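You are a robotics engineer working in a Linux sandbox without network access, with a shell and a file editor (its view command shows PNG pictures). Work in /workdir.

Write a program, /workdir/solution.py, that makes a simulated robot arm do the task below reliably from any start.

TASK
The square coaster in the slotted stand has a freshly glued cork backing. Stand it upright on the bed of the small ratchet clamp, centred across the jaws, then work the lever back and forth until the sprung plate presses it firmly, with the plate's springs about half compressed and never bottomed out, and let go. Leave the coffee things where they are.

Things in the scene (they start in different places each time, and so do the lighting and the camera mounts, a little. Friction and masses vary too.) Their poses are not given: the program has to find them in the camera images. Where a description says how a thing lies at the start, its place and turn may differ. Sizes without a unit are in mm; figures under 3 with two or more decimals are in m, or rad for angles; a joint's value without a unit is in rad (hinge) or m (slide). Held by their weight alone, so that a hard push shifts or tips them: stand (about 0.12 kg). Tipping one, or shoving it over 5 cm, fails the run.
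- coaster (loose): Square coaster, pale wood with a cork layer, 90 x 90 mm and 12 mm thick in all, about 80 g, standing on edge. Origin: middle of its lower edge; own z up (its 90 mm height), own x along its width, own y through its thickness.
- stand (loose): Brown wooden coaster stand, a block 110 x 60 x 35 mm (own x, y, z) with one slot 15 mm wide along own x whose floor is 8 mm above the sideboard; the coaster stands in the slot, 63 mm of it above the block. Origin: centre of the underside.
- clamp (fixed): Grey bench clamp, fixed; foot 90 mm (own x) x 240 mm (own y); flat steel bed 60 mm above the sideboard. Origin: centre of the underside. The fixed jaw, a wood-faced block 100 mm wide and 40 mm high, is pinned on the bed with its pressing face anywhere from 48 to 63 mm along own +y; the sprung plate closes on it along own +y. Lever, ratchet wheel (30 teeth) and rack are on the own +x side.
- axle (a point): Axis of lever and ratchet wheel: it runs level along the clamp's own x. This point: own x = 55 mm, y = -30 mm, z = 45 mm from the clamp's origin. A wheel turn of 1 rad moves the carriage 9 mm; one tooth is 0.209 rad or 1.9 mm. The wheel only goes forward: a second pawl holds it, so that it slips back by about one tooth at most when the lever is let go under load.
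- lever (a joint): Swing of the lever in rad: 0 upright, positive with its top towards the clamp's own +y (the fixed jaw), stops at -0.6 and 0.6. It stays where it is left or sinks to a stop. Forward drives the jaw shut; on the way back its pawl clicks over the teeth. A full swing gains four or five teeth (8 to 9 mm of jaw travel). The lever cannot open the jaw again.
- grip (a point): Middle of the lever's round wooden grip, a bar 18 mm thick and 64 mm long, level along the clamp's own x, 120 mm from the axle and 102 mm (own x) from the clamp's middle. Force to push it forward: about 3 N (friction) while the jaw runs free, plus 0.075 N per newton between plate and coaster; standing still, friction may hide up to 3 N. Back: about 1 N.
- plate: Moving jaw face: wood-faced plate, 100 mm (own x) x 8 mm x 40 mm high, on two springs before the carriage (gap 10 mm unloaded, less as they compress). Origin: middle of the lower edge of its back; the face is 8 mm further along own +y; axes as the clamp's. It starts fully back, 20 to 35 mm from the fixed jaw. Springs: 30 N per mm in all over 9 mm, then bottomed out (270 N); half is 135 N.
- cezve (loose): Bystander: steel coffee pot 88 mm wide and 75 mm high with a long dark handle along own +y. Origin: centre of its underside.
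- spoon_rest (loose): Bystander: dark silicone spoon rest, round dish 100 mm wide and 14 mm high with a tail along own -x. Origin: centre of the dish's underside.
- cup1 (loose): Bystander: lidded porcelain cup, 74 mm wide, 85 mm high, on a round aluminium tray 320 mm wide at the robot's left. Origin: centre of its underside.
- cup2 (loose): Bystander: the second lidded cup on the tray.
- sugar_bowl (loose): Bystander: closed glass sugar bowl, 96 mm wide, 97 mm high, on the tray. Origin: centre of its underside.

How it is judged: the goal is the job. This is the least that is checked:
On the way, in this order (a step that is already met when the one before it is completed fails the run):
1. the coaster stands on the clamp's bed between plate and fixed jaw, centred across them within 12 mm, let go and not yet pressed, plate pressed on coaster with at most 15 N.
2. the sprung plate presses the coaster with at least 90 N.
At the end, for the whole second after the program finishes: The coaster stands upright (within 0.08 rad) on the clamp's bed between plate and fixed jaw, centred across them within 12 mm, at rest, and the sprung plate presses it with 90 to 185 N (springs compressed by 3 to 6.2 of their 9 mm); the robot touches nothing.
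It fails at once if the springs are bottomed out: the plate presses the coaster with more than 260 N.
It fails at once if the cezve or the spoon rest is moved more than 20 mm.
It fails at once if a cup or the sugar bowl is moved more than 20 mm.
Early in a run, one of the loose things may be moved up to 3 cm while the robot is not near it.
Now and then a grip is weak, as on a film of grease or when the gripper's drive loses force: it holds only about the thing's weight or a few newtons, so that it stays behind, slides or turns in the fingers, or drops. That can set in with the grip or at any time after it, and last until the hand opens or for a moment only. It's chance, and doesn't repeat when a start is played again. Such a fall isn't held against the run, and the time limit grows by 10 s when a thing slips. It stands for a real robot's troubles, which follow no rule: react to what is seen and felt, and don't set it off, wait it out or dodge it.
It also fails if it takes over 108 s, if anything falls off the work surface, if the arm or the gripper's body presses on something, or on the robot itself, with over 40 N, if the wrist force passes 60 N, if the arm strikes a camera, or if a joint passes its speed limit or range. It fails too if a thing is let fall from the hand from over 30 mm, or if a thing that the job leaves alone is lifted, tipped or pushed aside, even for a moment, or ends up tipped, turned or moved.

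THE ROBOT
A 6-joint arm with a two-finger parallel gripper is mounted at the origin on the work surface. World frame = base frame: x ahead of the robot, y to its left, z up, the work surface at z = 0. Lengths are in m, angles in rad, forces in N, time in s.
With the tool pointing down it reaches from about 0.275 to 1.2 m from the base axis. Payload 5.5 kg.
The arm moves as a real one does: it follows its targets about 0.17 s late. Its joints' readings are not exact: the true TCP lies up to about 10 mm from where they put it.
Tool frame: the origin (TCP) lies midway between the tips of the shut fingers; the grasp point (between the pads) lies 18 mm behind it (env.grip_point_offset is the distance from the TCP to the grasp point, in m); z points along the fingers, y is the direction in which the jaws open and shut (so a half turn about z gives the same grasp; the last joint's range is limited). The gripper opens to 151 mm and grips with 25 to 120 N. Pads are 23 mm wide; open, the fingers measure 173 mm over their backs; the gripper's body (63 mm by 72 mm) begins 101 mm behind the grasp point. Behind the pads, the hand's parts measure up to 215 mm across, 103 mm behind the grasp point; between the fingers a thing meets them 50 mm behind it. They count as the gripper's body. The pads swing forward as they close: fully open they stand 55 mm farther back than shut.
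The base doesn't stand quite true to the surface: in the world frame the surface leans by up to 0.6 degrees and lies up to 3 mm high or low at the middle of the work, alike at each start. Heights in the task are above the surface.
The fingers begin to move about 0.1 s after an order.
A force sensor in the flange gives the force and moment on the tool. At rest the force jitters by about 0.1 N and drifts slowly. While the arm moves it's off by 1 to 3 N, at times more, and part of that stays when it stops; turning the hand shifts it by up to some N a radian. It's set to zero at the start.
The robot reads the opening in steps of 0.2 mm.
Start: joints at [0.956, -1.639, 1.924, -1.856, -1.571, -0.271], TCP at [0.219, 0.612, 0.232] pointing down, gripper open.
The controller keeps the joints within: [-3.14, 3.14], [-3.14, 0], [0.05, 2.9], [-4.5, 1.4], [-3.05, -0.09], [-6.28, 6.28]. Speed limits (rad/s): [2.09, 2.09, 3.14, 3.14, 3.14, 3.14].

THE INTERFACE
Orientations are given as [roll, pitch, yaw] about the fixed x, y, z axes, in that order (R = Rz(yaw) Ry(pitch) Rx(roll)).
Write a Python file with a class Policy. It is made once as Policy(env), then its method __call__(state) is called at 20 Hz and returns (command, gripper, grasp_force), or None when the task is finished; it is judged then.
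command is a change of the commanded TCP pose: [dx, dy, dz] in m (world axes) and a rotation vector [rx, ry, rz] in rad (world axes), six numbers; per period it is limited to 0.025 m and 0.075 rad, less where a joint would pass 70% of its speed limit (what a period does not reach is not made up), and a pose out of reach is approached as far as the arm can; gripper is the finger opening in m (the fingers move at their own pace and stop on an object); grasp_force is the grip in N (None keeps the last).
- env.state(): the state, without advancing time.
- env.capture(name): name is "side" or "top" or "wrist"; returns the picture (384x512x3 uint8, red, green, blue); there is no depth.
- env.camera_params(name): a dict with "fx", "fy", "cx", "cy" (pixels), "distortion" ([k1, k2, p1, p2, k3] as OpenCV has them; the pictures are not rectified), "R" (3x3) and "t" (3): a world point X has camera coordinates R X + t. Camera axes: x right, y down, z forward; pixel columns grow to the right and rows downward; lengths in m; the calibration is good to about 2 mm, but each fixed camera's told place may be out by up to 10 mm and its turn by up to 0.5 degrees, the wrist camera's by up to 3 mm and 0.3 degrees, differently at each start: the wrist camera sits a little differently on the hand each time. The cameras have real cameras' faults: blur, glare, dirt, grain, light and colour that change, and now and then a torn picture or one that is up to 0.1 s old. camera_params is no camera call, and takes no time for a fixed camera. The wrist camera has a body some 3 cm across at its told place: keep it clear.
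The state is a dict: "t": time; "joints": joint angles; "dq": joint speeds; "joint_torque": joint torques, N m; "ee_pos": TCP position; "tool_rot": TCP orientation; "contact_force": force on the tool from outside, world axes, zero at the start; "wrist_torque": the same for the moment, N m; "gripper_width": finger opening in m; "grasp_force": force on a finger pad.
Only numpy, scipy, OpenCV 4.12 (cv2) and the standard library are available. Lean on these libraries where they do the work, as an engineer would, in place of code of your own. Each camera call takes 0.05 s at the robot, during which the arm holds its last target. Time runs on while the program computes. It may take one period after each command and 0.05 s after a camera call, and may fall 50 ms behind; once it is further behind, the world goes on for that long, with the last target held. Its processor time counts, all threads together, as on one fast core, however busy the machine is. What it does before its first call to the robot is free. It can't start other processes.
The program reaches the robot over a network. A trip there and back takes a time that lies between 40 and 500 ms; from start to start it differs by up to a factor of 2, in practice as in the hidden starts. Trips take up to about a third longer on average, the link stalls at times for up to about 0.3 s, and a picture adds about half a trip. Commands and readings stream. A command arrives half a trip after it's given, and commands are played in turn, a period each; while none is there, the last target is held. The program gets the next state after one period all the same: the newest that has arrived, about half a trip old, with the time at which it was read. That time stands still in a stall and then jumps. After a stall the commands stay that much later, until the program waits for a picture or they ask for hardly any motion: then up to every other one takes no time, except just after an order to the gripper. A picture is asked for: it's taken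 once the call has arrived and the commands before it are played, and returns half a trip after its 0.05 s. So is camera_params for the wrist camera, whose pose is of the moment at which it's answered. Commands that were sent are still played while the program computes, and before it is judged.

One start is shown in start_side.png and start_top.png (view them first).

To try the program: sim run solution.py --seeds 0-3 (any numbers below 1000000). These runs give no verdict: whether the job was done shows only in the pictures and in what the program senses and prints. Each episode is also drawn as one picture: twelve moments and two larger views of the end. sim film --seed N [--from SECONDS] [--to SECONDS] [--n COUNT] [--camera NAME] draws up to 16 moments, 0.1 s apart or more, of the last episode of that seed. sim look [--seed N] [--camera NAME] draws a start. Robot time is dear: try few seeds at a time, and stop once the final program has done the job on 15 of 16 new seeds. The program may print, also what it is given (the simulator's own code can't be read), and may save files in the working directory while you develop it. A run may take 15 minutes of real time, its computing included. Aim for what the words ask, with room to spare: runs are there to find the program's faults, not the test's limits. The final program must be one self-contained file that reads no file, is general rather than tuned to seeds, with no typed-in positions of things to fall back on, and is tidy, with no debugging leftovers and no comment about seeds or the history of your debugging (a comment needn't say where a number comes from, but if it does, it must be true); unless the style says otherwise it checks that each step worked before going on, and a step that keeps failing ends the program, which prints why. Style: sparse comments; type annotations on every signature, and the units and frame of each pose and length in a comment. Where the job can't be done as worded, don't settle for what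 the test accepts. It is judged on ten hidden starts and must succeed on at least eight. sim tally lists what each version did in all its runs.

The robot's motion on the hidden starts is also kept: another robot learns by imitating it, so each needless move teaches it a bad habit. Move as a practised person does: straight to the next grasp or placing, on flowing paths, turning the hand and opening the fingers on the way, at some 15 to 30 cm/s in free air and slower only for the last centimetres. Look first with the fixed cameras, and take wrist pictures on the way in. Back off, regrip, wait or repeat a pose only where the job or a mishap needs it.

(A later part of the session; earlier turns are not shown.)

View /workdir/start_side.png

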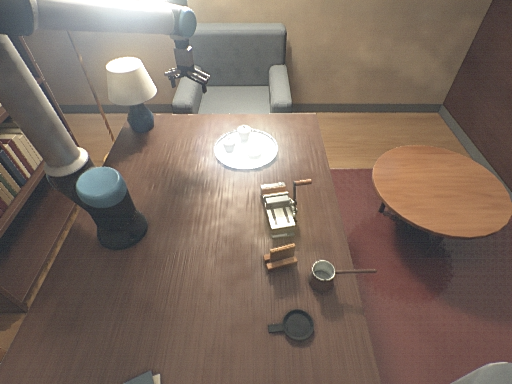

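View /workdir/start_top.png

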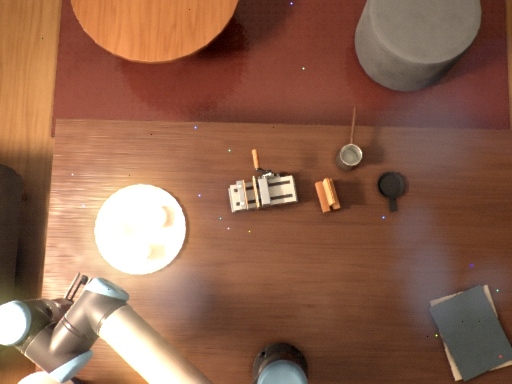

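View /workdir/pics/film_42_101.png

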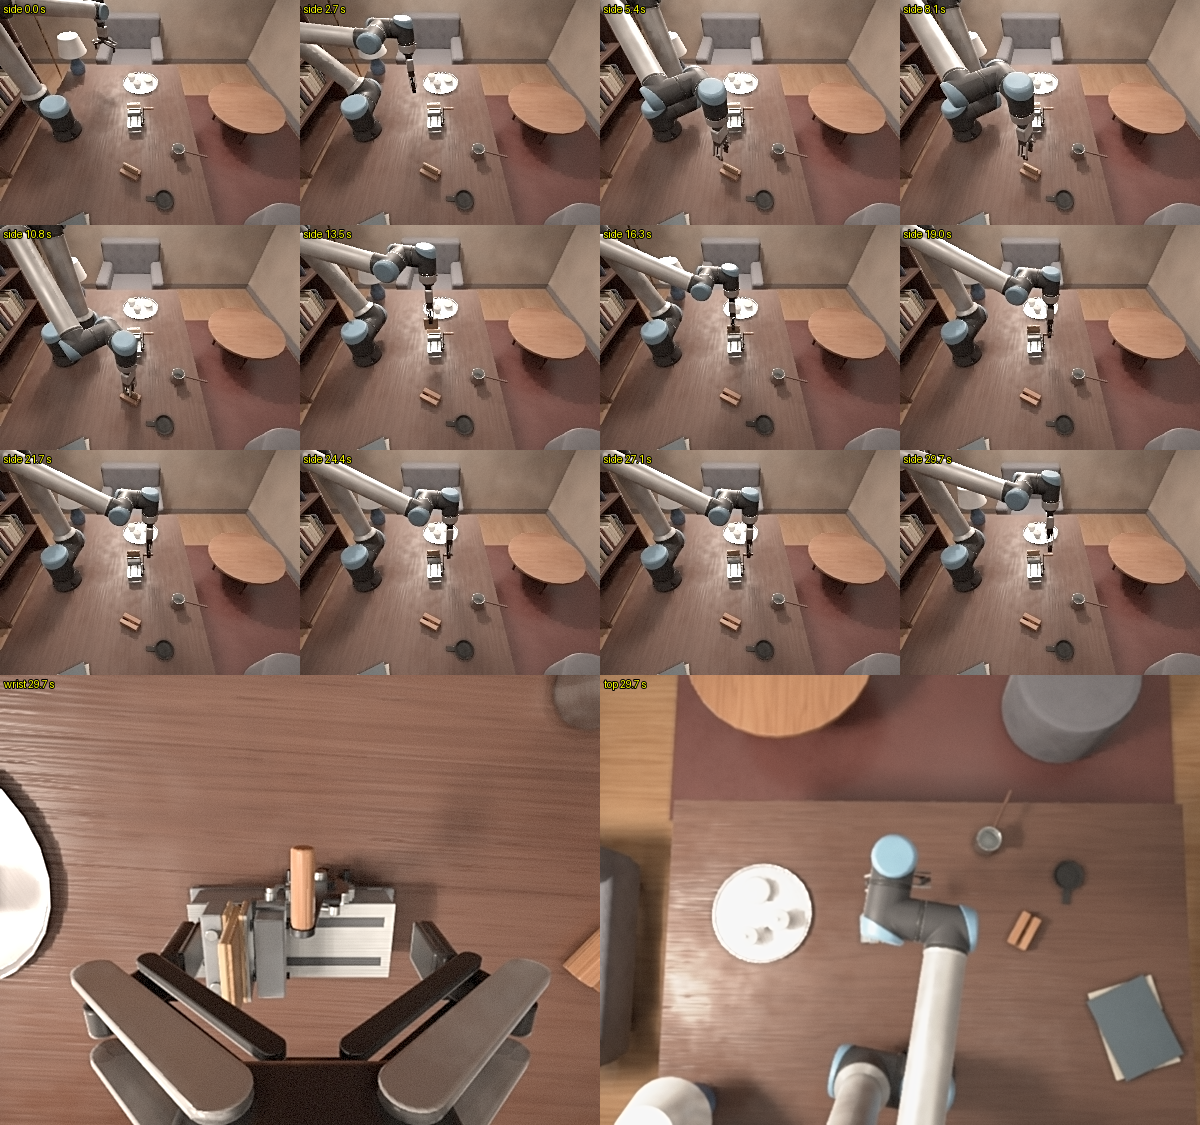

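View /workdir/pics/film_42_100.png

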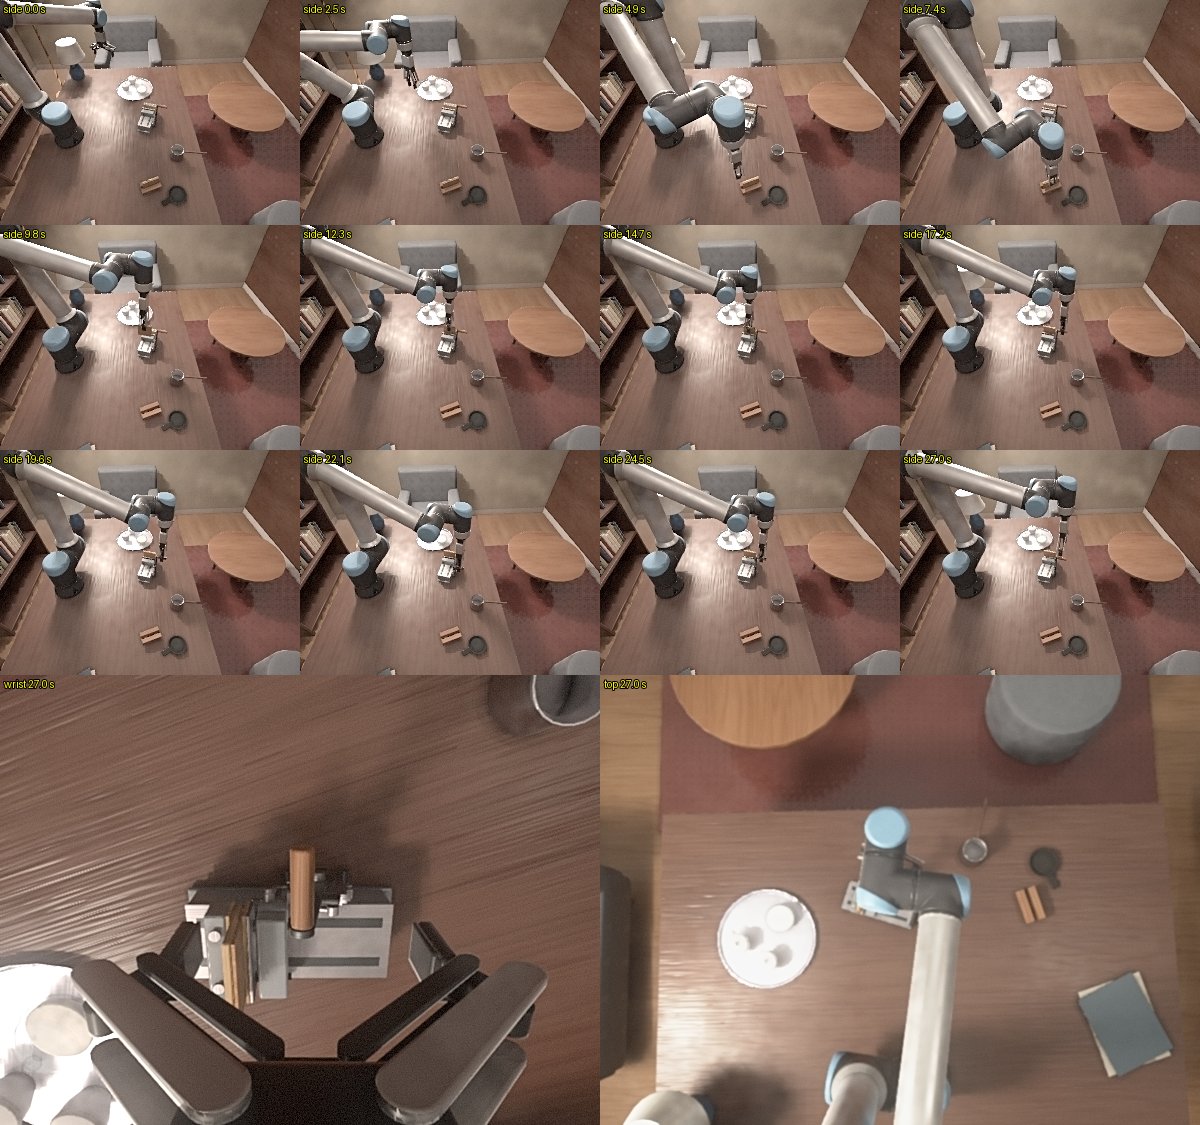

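```bash
cd /workdir && sim film --seed 101 --from 5 --to 11.5 --n 16 --camera wrist
```

```text
picture: /workdir/pics/part_1_101.png
```

View /workdir/pics/part_1_101.png

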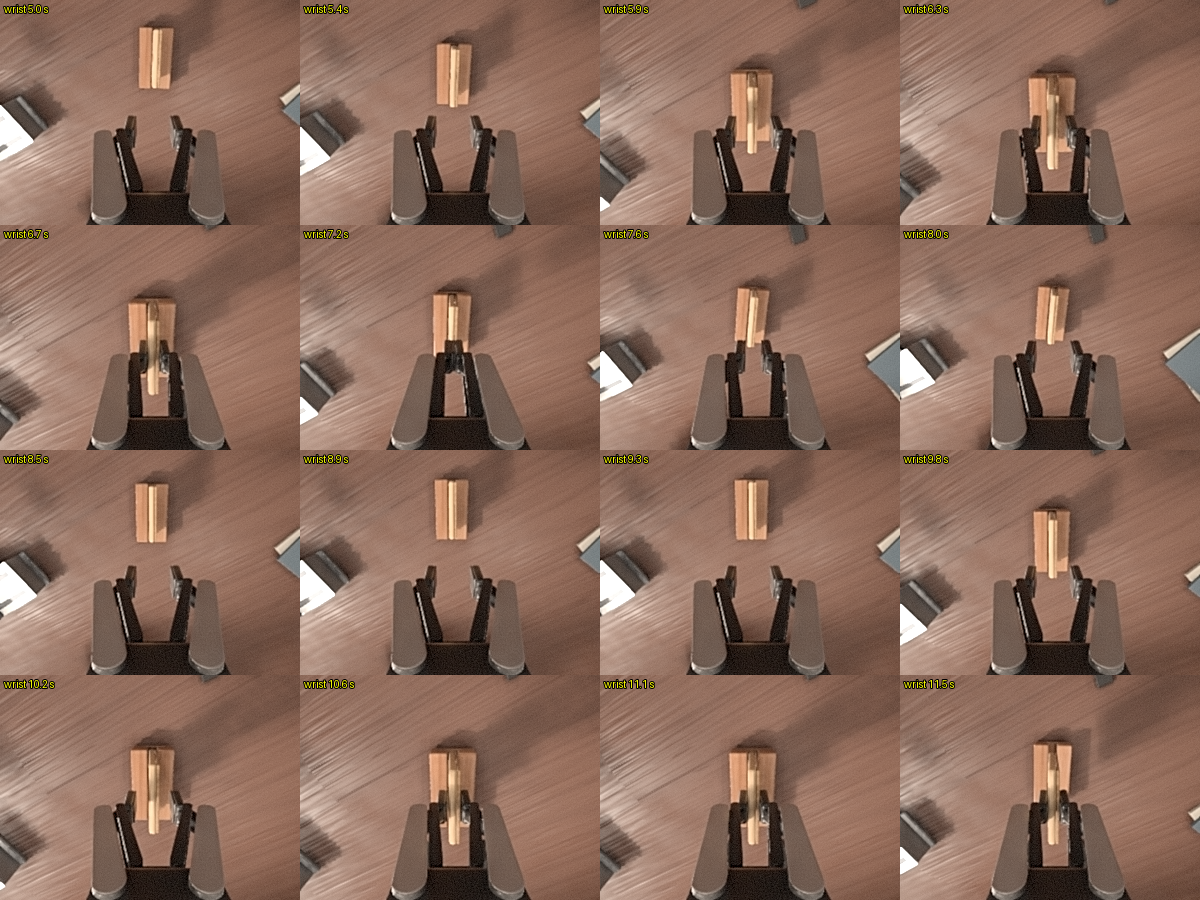

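```bash
cd /workdir && sim run solution.py --seeds 104-107
```

```text
seed 104: ran (25.92 s, 0.23 s of it while the program computed)
  peaks (forces smoothed over 0.04 s; joint_speed as a share of its limit): {'wrist_N': 18.39, 'joint_speed': 0.39}
  printed:
    Done: the plate presses the coaster with about 130 N.
seed 105: ran (23.04 s, 0.34 s of it while the program computed)
  peaks (forces smoothed over 0.04 s; joint_speed as a share of its limit): {'wrist_N': 35.61, 'joint_speed': 0.39}
  printed:
    Done: the plate presses the coaster with about 150 N.
seed 106: ran (21.85 s, 0.27 s of it while the program computed)
  peaks (forces smoothed over 0.04 s; joint_speed as a share of its limit): {'wrist_N': 21.35, 'joint_speed': 0.32}
  printed:
    Done: the plate presses the coaster with about 128 N.
seed 107: ran (23.57 s, 0.32 s of it while the program computed)
  peaks (forces smoothed over 0.04 s; joint_speed as a share of its limit): {'wrist_N': 20.99, 'joint_speed': 0.39}
  printed:
    Done: the plate presses the coaster with about 150 N.
seed 104 drawn, picture: /workdir/pics/film_46_104.png
seed 105 drawn, picture: /workdir/pics/film_46_105.png
seed 106 drawn, picture: /workdir/pics/film_46_106.png
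seed 107 drawn, picture: /workdir/pics/film_46_107.png
4 run
```

```bash
cd /workdir && cat > dev/ends.py <<'E'
import sys,glob,cv2,numpy as np,os
rows=[]
for s in sys.argv[1:]:
    f=max(glob.glob(f'pics/film_*_{s}.png'),key=os.path.getmtime)
    im=cv2.imread(f)
    w=cv2.resize(im[820:1030,160:440],(600,450),interpolation=cv2.INTER_CUBIC)
    cv2.putText(w,s,(5,25),0,0.8,(0,255,255),2)
    a=cv2.resize(im[0:225,0:300],(300,225)); b=im[450:675,900:1200]
    rows.append(np.hstack([w,np.vstack([a,b])]))
if len(rows)%2: rows.append(rows[0]*0)
cv2.imwrite('/tmp/ends.png',np.vstack([np.hstack(rows[i:i+2]) for i in range(0,len(rows),2)]))
E
python3 dev/ends.py 102 103 104 105 106 107; sim film --seed 105 --from 7 --to 15 --n 16 --camera wrist
```

View /tmp/ends.png

```text
picture: /workdir/pics/part_2_105.png
```

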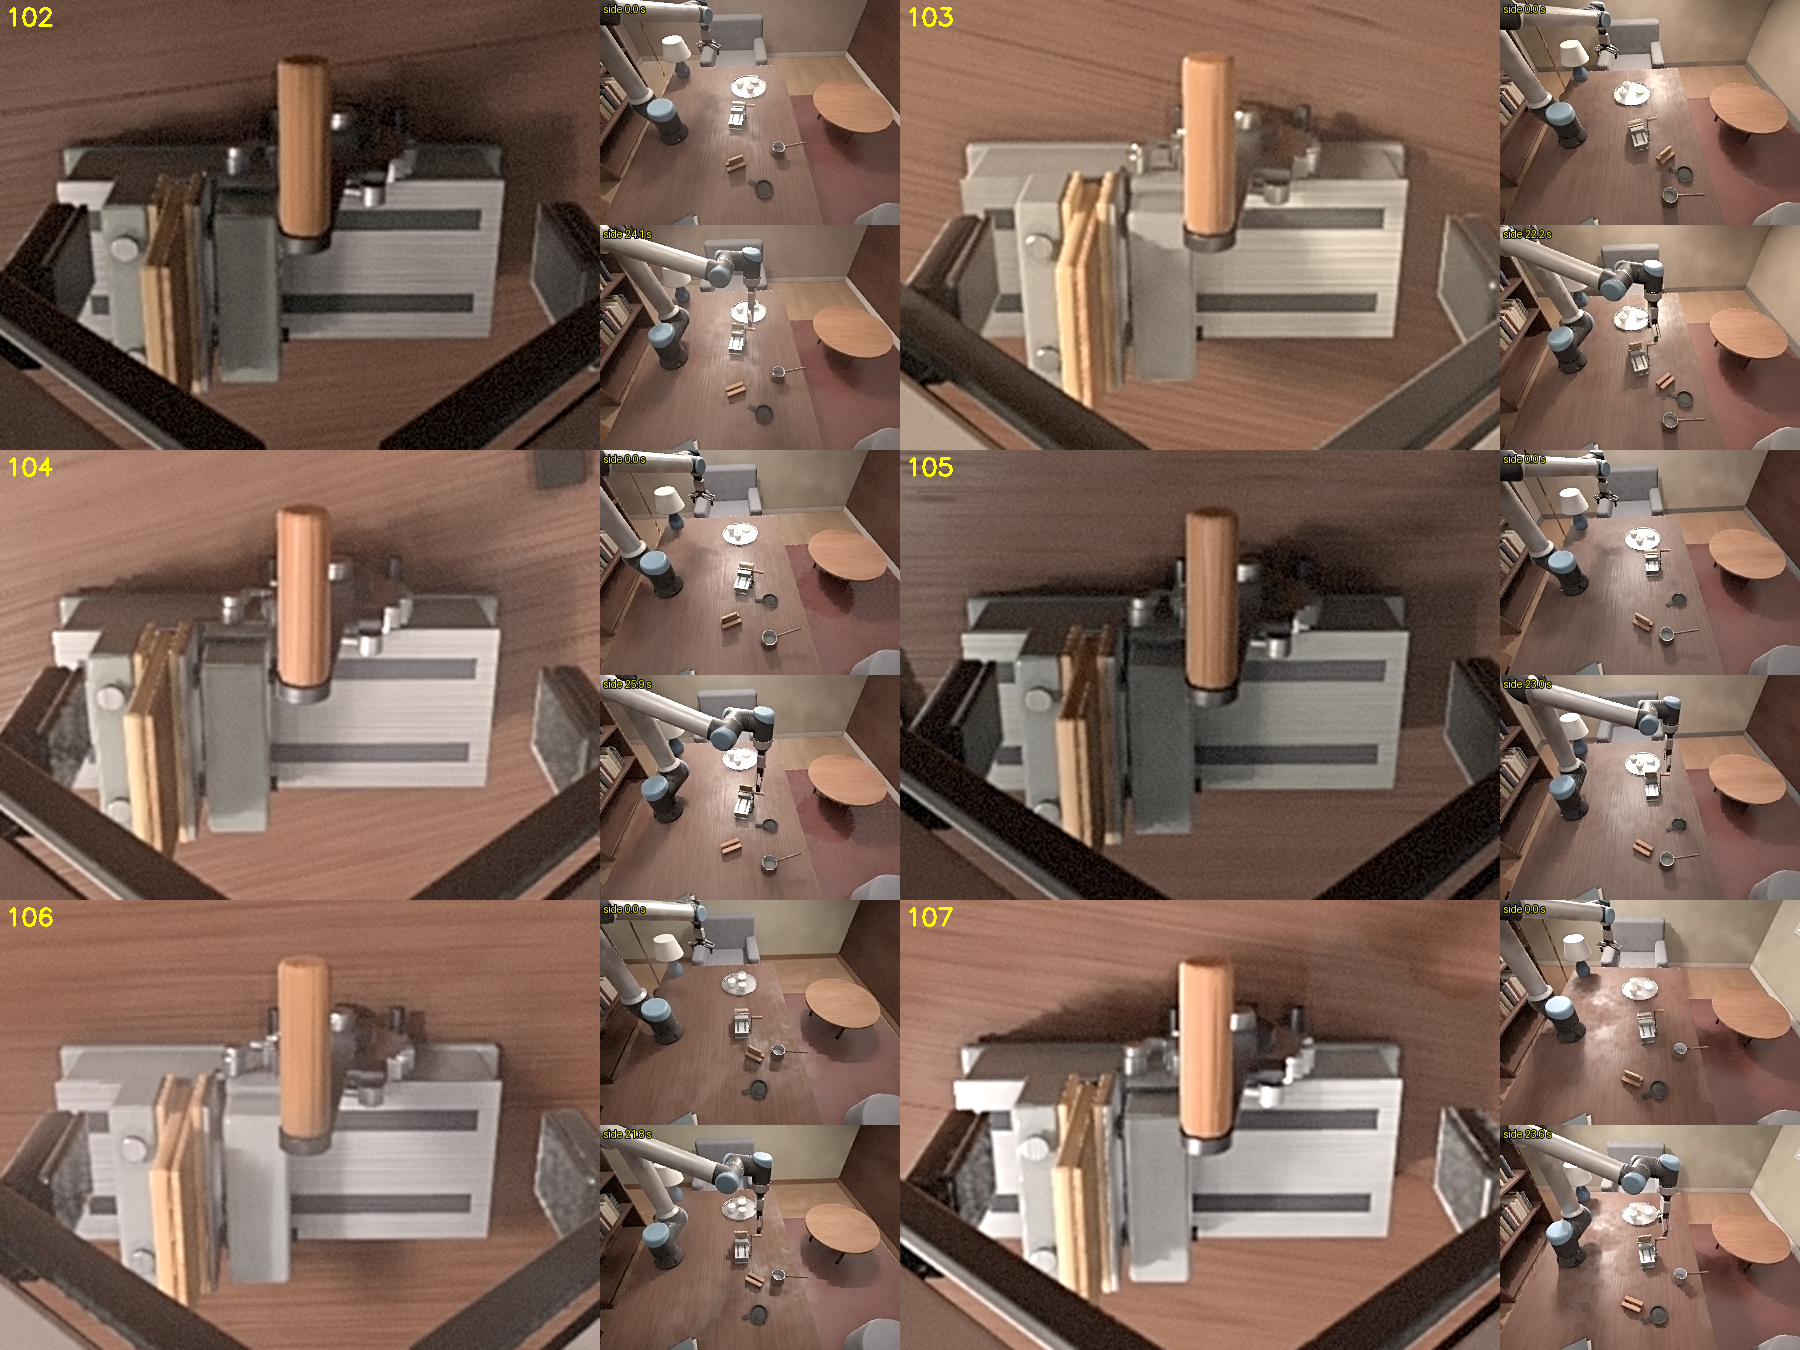

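View /workdir/pics/part_2_105.png

```bash
cd /workdir && sim run solution.py --seeds 108-111
```

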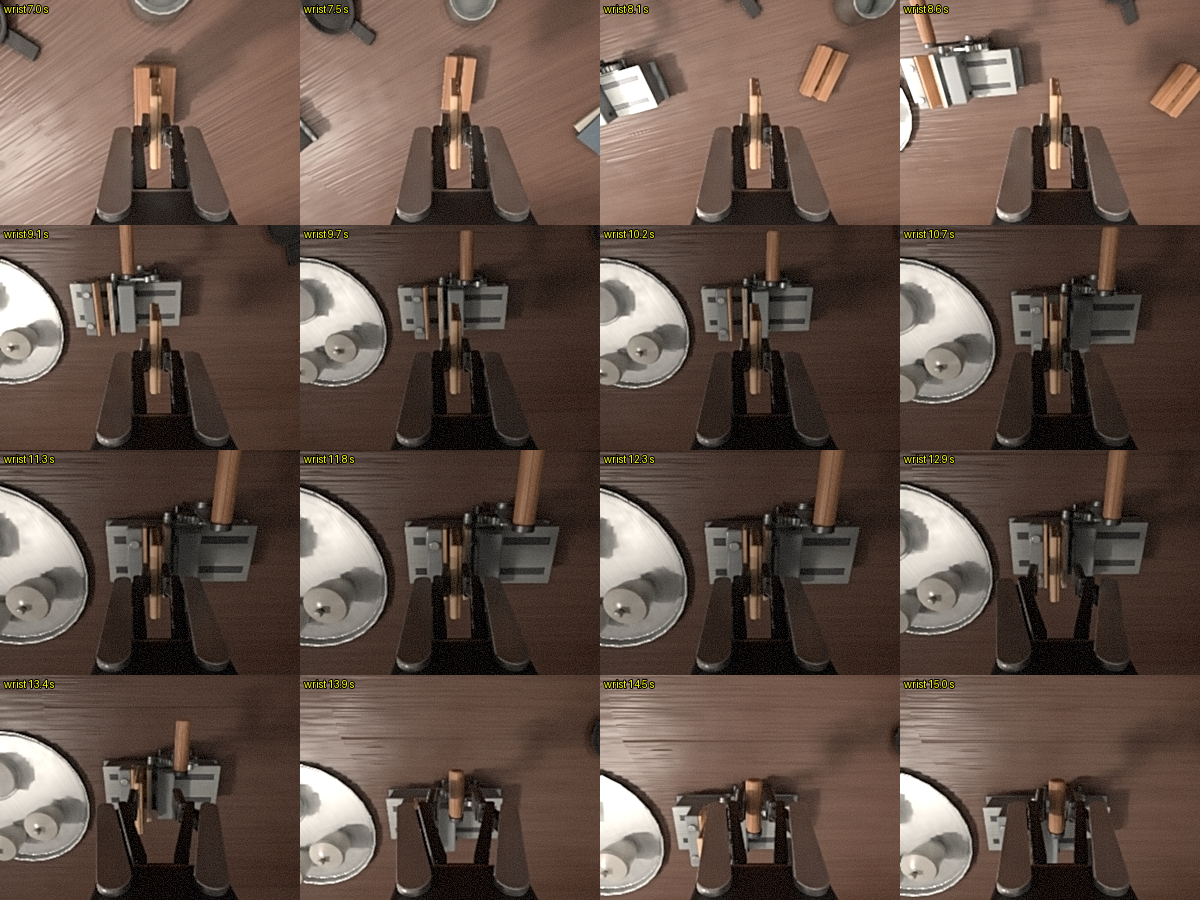

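```text
seed 108: ran (22.26 s, 0.3 s of it while the program computed)
  peaks (forces smoothed over 0.04 s; joint_speed as a share of its limit): {'wrist_N': 31.45, 'joint_speed': 0.3}
  printed:
    Done: the plate presses the coaster with about 150 N.
seed 109: ran (23.32 s, 0.28 s of it while the program computed)
  peaks (forces smoothed over 0.04 s; joint_speed as a share of its limit): {'wrist_N': 24.46, 'joint_speed': 0.31}
  printed:
    Done: the plate presses the coaster with about 150 N.
seed 110: ran (27.11 s, 0.18 s of it while the program computed)
  peaks (forces smoothed over 0.04 s; joint_speed as a share of its limit): {'wrist_N': 18.51, 'joint_speed': 0.33}
  printed:
    Done: the plate presses the coaster with about 131 N.
seed 111: ran (23.25 s, 0.25 s of it while the program computed)
  peaks (forces smoothed over 0.04 s; joint_speed as a share of its limit): {'wrist_N': 28.55, 'joint_speed': 0.37}
  printed:
    Done: the plate presses the coaster with about 133 N.
seed 108 drawn, picture: /workdir/pics/film_50_108.png
seed 109 drawn, picture: /workdir/pics/film_50_109.png
seed 110 drawn, picture: /workdir/pics/film_50_110.png
seed 111 drawn, picture: /workdir/pics/film_50_111.png
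4 run
```

```bash
cd /workdir && sim run solution.py --seeds 112-115; python3 dev/ends.py 108 109 110 111 112 113 114 115; ls data | tail -30; cat dev/wrap.py
```

View /tmp/ends.png

```text
seed 112: ran (28.1 s, 0.26 s of it while the program computed)
  peaks (forces smoothed over 0.04 s; joint_speed as a share of its limit): {'wrist_N': 19.25, 'joint_speed': 0.42}
  printed:
    The coaster is not where it should be: looking for it.
    Done: the plate presses the coaster with about 136 N.
seed 113: ran (24.47 s, 0.13 s of it while the program computed)
  peaks (forces smoothed over 0.04 s; joint_speed as a share of its limit): {'wrist_N': 24.93, 'joint_speed': 0.34}
  printed:
    Done: the plate presses the coaster with about 131 N.
seed 114: ran (25.8 s, 0.24 s of it while the program computed)
  peaks (forces smoothed over 0.04 s; joint_speed as a share of its limit): {'wrist_N': 18.42, 'joint_speed': 0.39}
  printed:
    Done: the plate presses the coaster with about 125 N.
seed 115: ran (22.45 s, 0.28 s of it while the program computed)
  peaks (forces smoothed over 0.04 s; joint_speed as a share of its limit): {'wrist_N': 19.53, 'joint_speed': 0.39}
  printed:
    Done: the plate presses the coaster with about 136 N.
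seed 112 drawn, picture: /workdir/pics/film_54_112.png
seed 113 drawn, picture: /workdir/pics/film_54_113.png
seed 114 drawn, picture: /workdir/pics/film_54_114.png
seed 115 drawn, picture: /workdir/pics/film_54_115.png
4 run
r_1799219330272.pkl
r_1799219330561.pkl
r_1799220032152_e6e3.pkl
r_1799220032154_2b10.pkl
r_1799220032249_5a2a.pkl
r_1799220032353_4757.pkl
r_1799220450189_6377.pkl
r_1799220450230_2844.pkl
r_1799220450400_0024.pkl
r_1799220450427_08b2.pkl
r_1799220477732_8a7a.pkl
r_1799220478156_9de1.pkl
r_1799220481156_9631.pkl
r_1799220482014_bffd.pkl
r_1799220942565_b73a.pkl
r_1799220980743_925a.pkl
r_1799220980752_42d6.pkl
r_1799221094074_cd2d.pkl
r_1799221094136_8e99.pkl
r_1799221094164_9487.pkl
r_1799221121598_0c14.pkl
r_1799221121602_395c.pkl
r_1799221147783_bf57.pkl
r_1799221287861_2b7d.pkl
r_1799221287864_bad0.pkl
r_1799221287927_a8f4.pkl
r_1799221445582_2d82.pkl
r_1799221445582_9dcd.pkl
r_1799221524672_7629.pkl
r_1799221608122_fc47.pkl
import sys,os,pickle,time,importlib
import numpy as np
sys.path[:0]=['/workdir','/workdir/dev']
sys.dont_write_bytecode=True
M=importlib.import_module(open('/workdir/dev/which').read().strip())
class Env:
    def __init__(s,e,log): s.e=e;s.log=log;s.grip_point_offset=e.grip_point_offset
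    def state(s): return s.e.state()
    def camera_params(s,n):
        p=s.e.camera_params(n);s.log['params'][n]=p;return p
    def capture(s,n):
        im=s.e.capture(n);s.log['pics'].append((n,im,s.e.state(),getattr(getattr(s,'p',None),'mount',None)));return im
class Policy:
    def __init__(s,env):
        np.set_printoptions(precision=4,suppress=True,linewidth=200)
        s.extra=None;s.fault=open('/workdir/dev/fault').read().split();s.g0=None;s.left=0
        s.log=dict(params={},pics=[],st=[],cmd=[]);s.env=Env(env,s.log);s.p=M.Policy(s.env);s.env.p=s.p;s.name=f'/workdir/data/r_{int(time.time()*1000)}_{os.urandom(2).hex()}.pkl'
    def dump(s):
        s.log['info']={k:v for k,v in vars(s.p).items() if isinstance(v,(float,int,dict,np.ndarray,list))}
        pickle.dump(s.log,open(s.name,'wb'))
    def __call__(s,st):
        s.log['st'].append(st)
        try:
            r=None if s.extra else s.p(st)
            if r is None:
                s.p.state=st
                if s.extra is None: s.extra=s.after(); print('job ended',st['t']); s.log['end']=st['t']
                r=next(s.extra,None)
        except Exception:
            s.dump();raise
        r=s.inject(st,r)
        s.log['cmd'].append((s.p.position.copy(),None if r is None else r[1]))
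        if len(s.log['st'])==1: print(s.name)
        if r is None or len(s.log['st'])%100==0: s.dump()
        return r
    def after(s):
        p=s.p
        if p.position[2]<.2 or not hasattr(p,"teeth"): return
        yield from p.follow(M.curve(p.position,M.apply(p.clamp,[-.03,p.jaw-.04,.21])))
        yield from p.look()
    def inject(s,st,r):
        if r is None: return r
        if s.left>0:
            s.left-=1;return (r[0],0.0135,r[2])
        if not s.fault or r[1]>0 or st['grasp_force']<15: return r
        p=s.p
        if s.g0 is None: s.g0=p.position.copy()
        d=np.linalg.norm((p.position-s.g0)[:2]);D=np.linalg.norm((p.clamp[:3,3]-s.g0)[:2]);k=s.fault[0]
        go={'stay':p.position[2]>s.g0[2]+.0005,'lift':p.position[2]>s.g0[2]+.06,'transit':d>.35*D,'hover':d>.9*D,'descent':p.gap is not None and p.position[2]<p.gap[2,3]+.056+.035}[k]
        if go: s.left=10 if k=='stay' else 4;s.fault=[];print('INJECT',k,st['t'])
        return r
```

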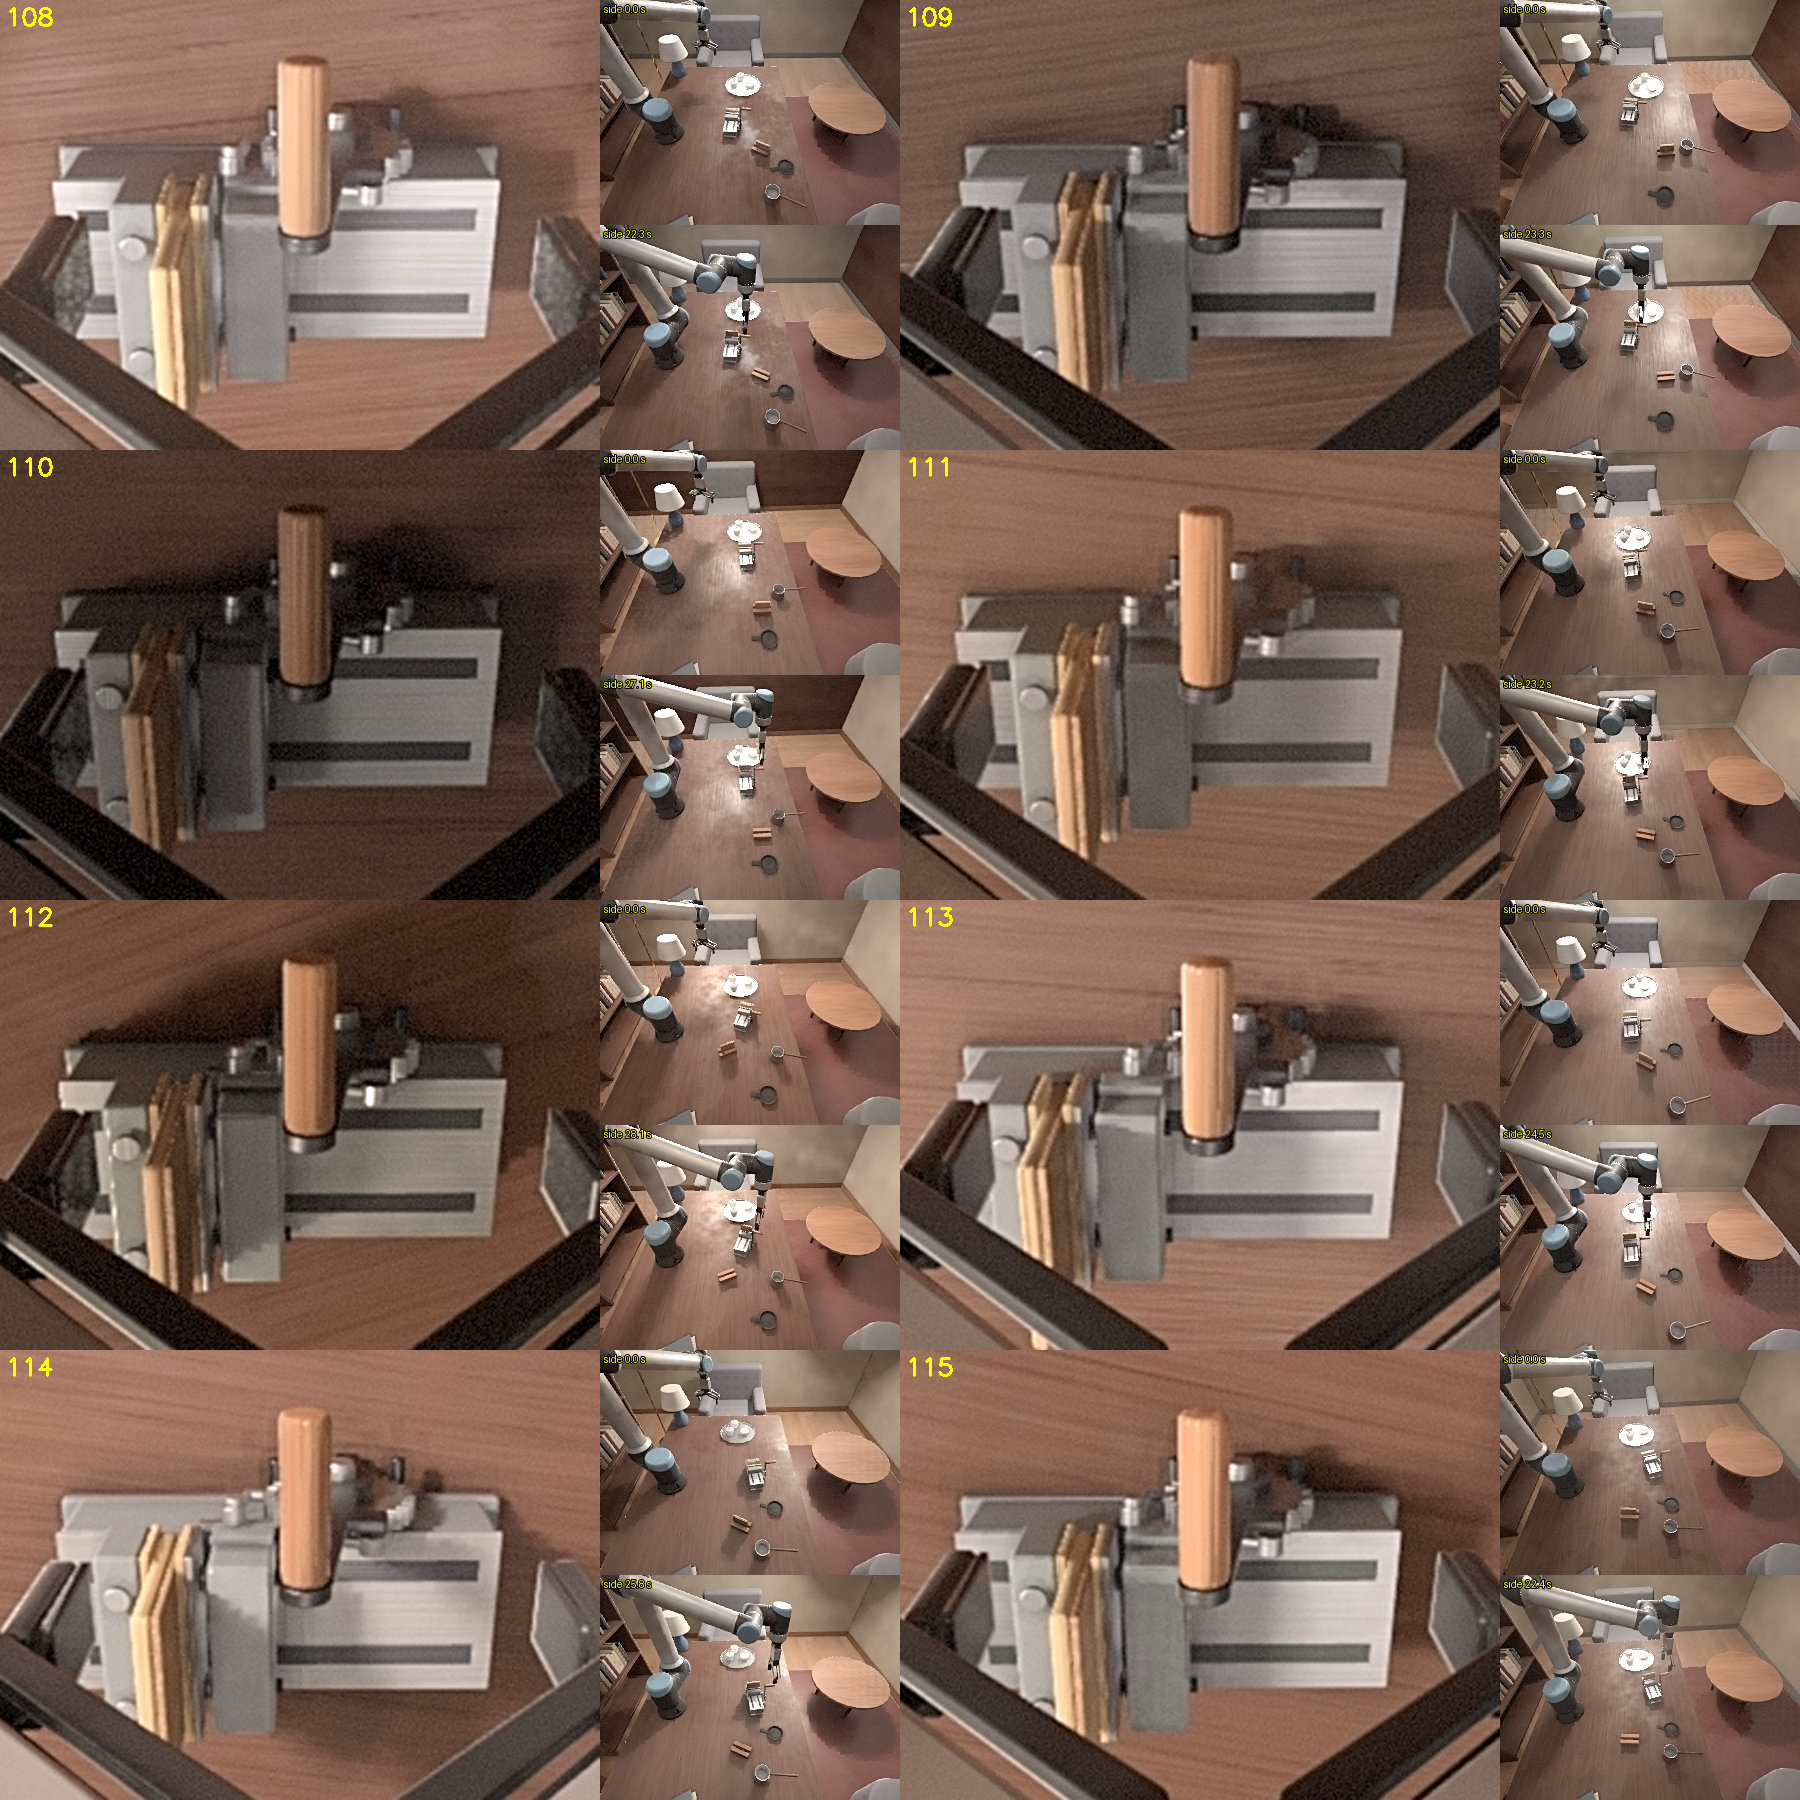

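```bash
cd /workdir && sim film --seed 112 --from 4 --to 11 --n 16 --camera wrist; cat > dev/gap.py <<'E'
import sys,glob,cv2,numpy as np,os
from scipy.ndimage import gaussian_filter1d as g
F={100:145,101:114,102:151,103:137,104:130,105:150,106:128,107:150,108:150,109:150,110:131,111:133,112:136,113:131,114:125,115:136}
tiles=[]
for s in sorted(F,key=F.get):
    im=cv2.imread(max(glob.glob(f'pics/film_*_{s}.png'),key=os.path.getmtime))
    c=im[895:1005,215:305].astype(np.float32); c=np.clip(c*170/np.percentile(c,85),0,255).astype(np.uint8)
    w=cv2.resize(c,None,fx=4,fy=4,interpolation=cv2.INTER_CUBIC)
    cv2.putText(w,f'{s} {F[s]}N',(5,20),0,0.7,(0,255,255),2);tiles.append(w)
cv2.imwrite('/tmp/gap.png',np.vstack([np.hstack(tiles[i:i+4]) for i in range(0,16,4)]))
E
python3 dev/gap.py; ls pics | grep part
```

View /tmp/gap.png

View /workdir/pics/part_3_112.png

```text
picture: /workdir/pics/part_3_112.png
part_0_17.png
part_1_101.png
part_2_105.png
part_3_112.png
```

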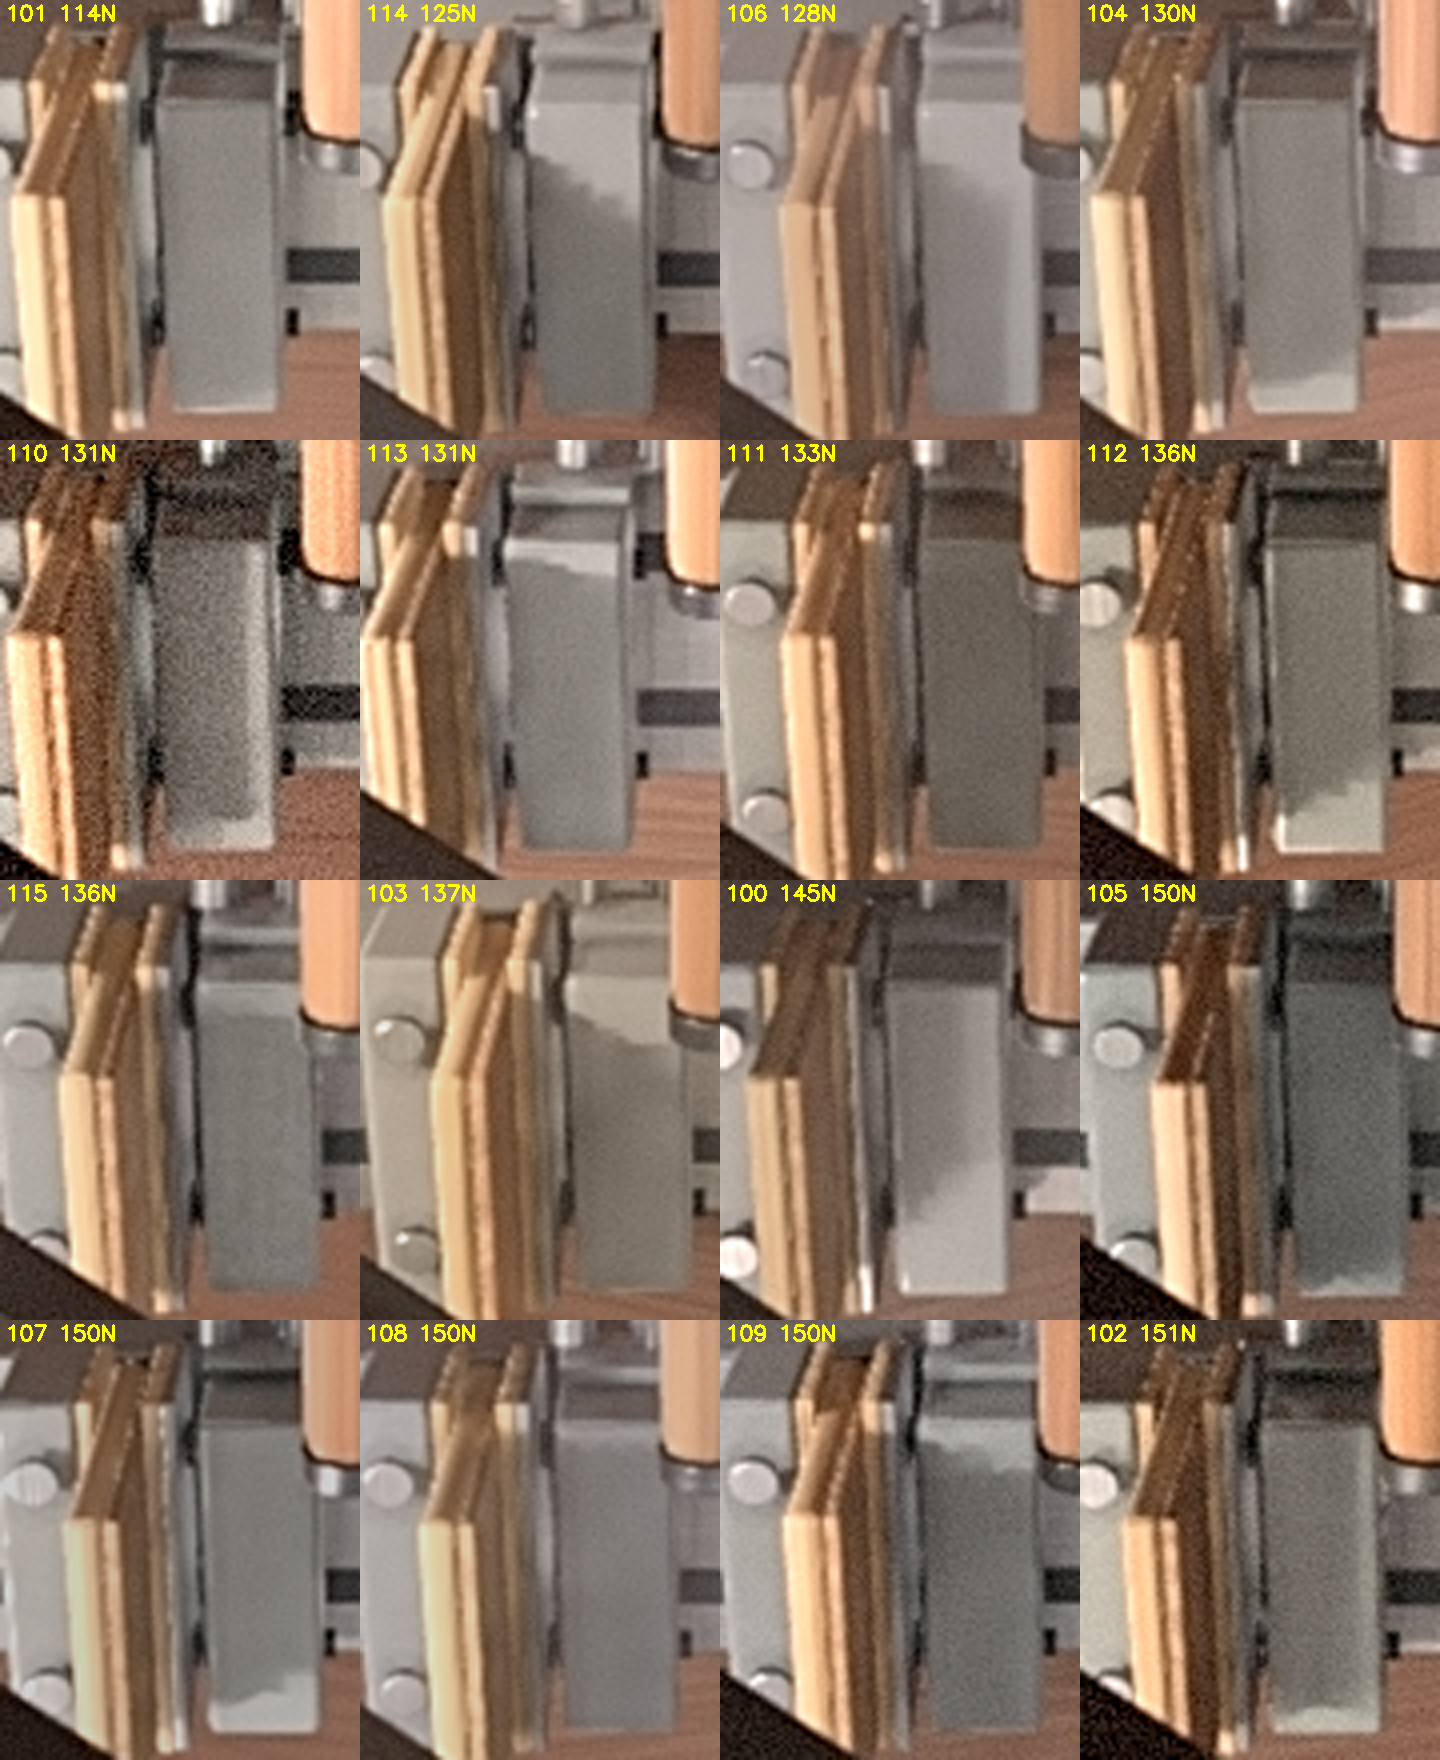

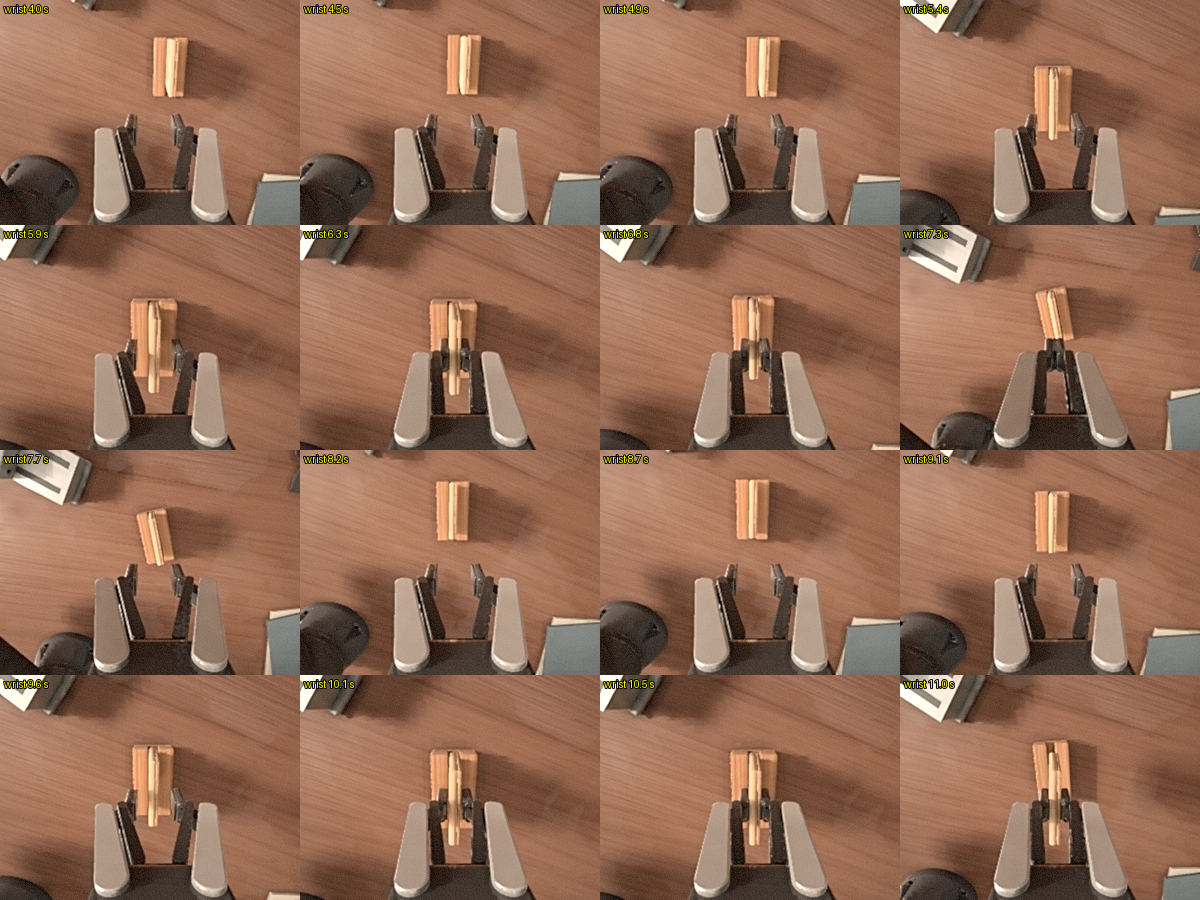

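```bash
cd /workdir && sim tally | tail -30; md5sum solution.py; grep -nE "open\(|seed|DBG|print\(" solution.py; python3 - <<'E'
import ast
t=ast.parse(open('solution.py').read())
for n in ast.walk(t):
    if isinstance(n,ast.FunctionDef):
        if n.returns is None or any(a.annotation is None and a.arg!='self' for a in n.args.args+n.args.kwonlyargs): print('unannotated',n.name)
E
```

```text
version 1, dev/probe0.py: 2 runs, on seeds 0-1; peak wrist force 0 N, highest fall 0 mm, largest shift of a thing to be left alone 0 mm
version 2, dev/probe1.py: 1 runs, on seeds 1; peak wrist force 2 N, highest fall 0 mm, largest shift of a thing to be left alone 0 mm
version 3, dev/wrap.py: 7 runs, on seeds 1-7; peak wrist force 38 N, highest fall 0 mm, largest shift of a thing to be left alone 1 mm
version 4, dev/wrap.py: 12 runs, on seeds 8-15; peak wrist force 42 N, highest fall 0 mm, largest shift of a thing to be left alone 1 mm
version 5, dev/wrap.py: 3 runs, on seeds 12,16-17; peak wrist force 23 N, highest fall 150 mm, largest shift of a thing to be left alone 1 mm
version 6, dev/wrap.py: 13 runs, on seeds 16-22; peak wrist force 47 N, highest fall 154 mm, largest shift of a thing to be left alone 6 mm
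version 7, solution.py as it stands: 16 runs, on seeds 100-115; peak wrist force 36 N, highest fall 0 mm, largest shift of a thing to be left alone 0 mm
e836c80e60680642c0b340a8b668f9a8  solution.py
577:            print(f"Giving up: {failure}.")
655:            print("The coaster is not where it should be: looking for it.")
667:        print(f"Done: the plate presses the coaster with about {force:.0f} N.")
726:            print("The grip is weak: gripping again.")
```

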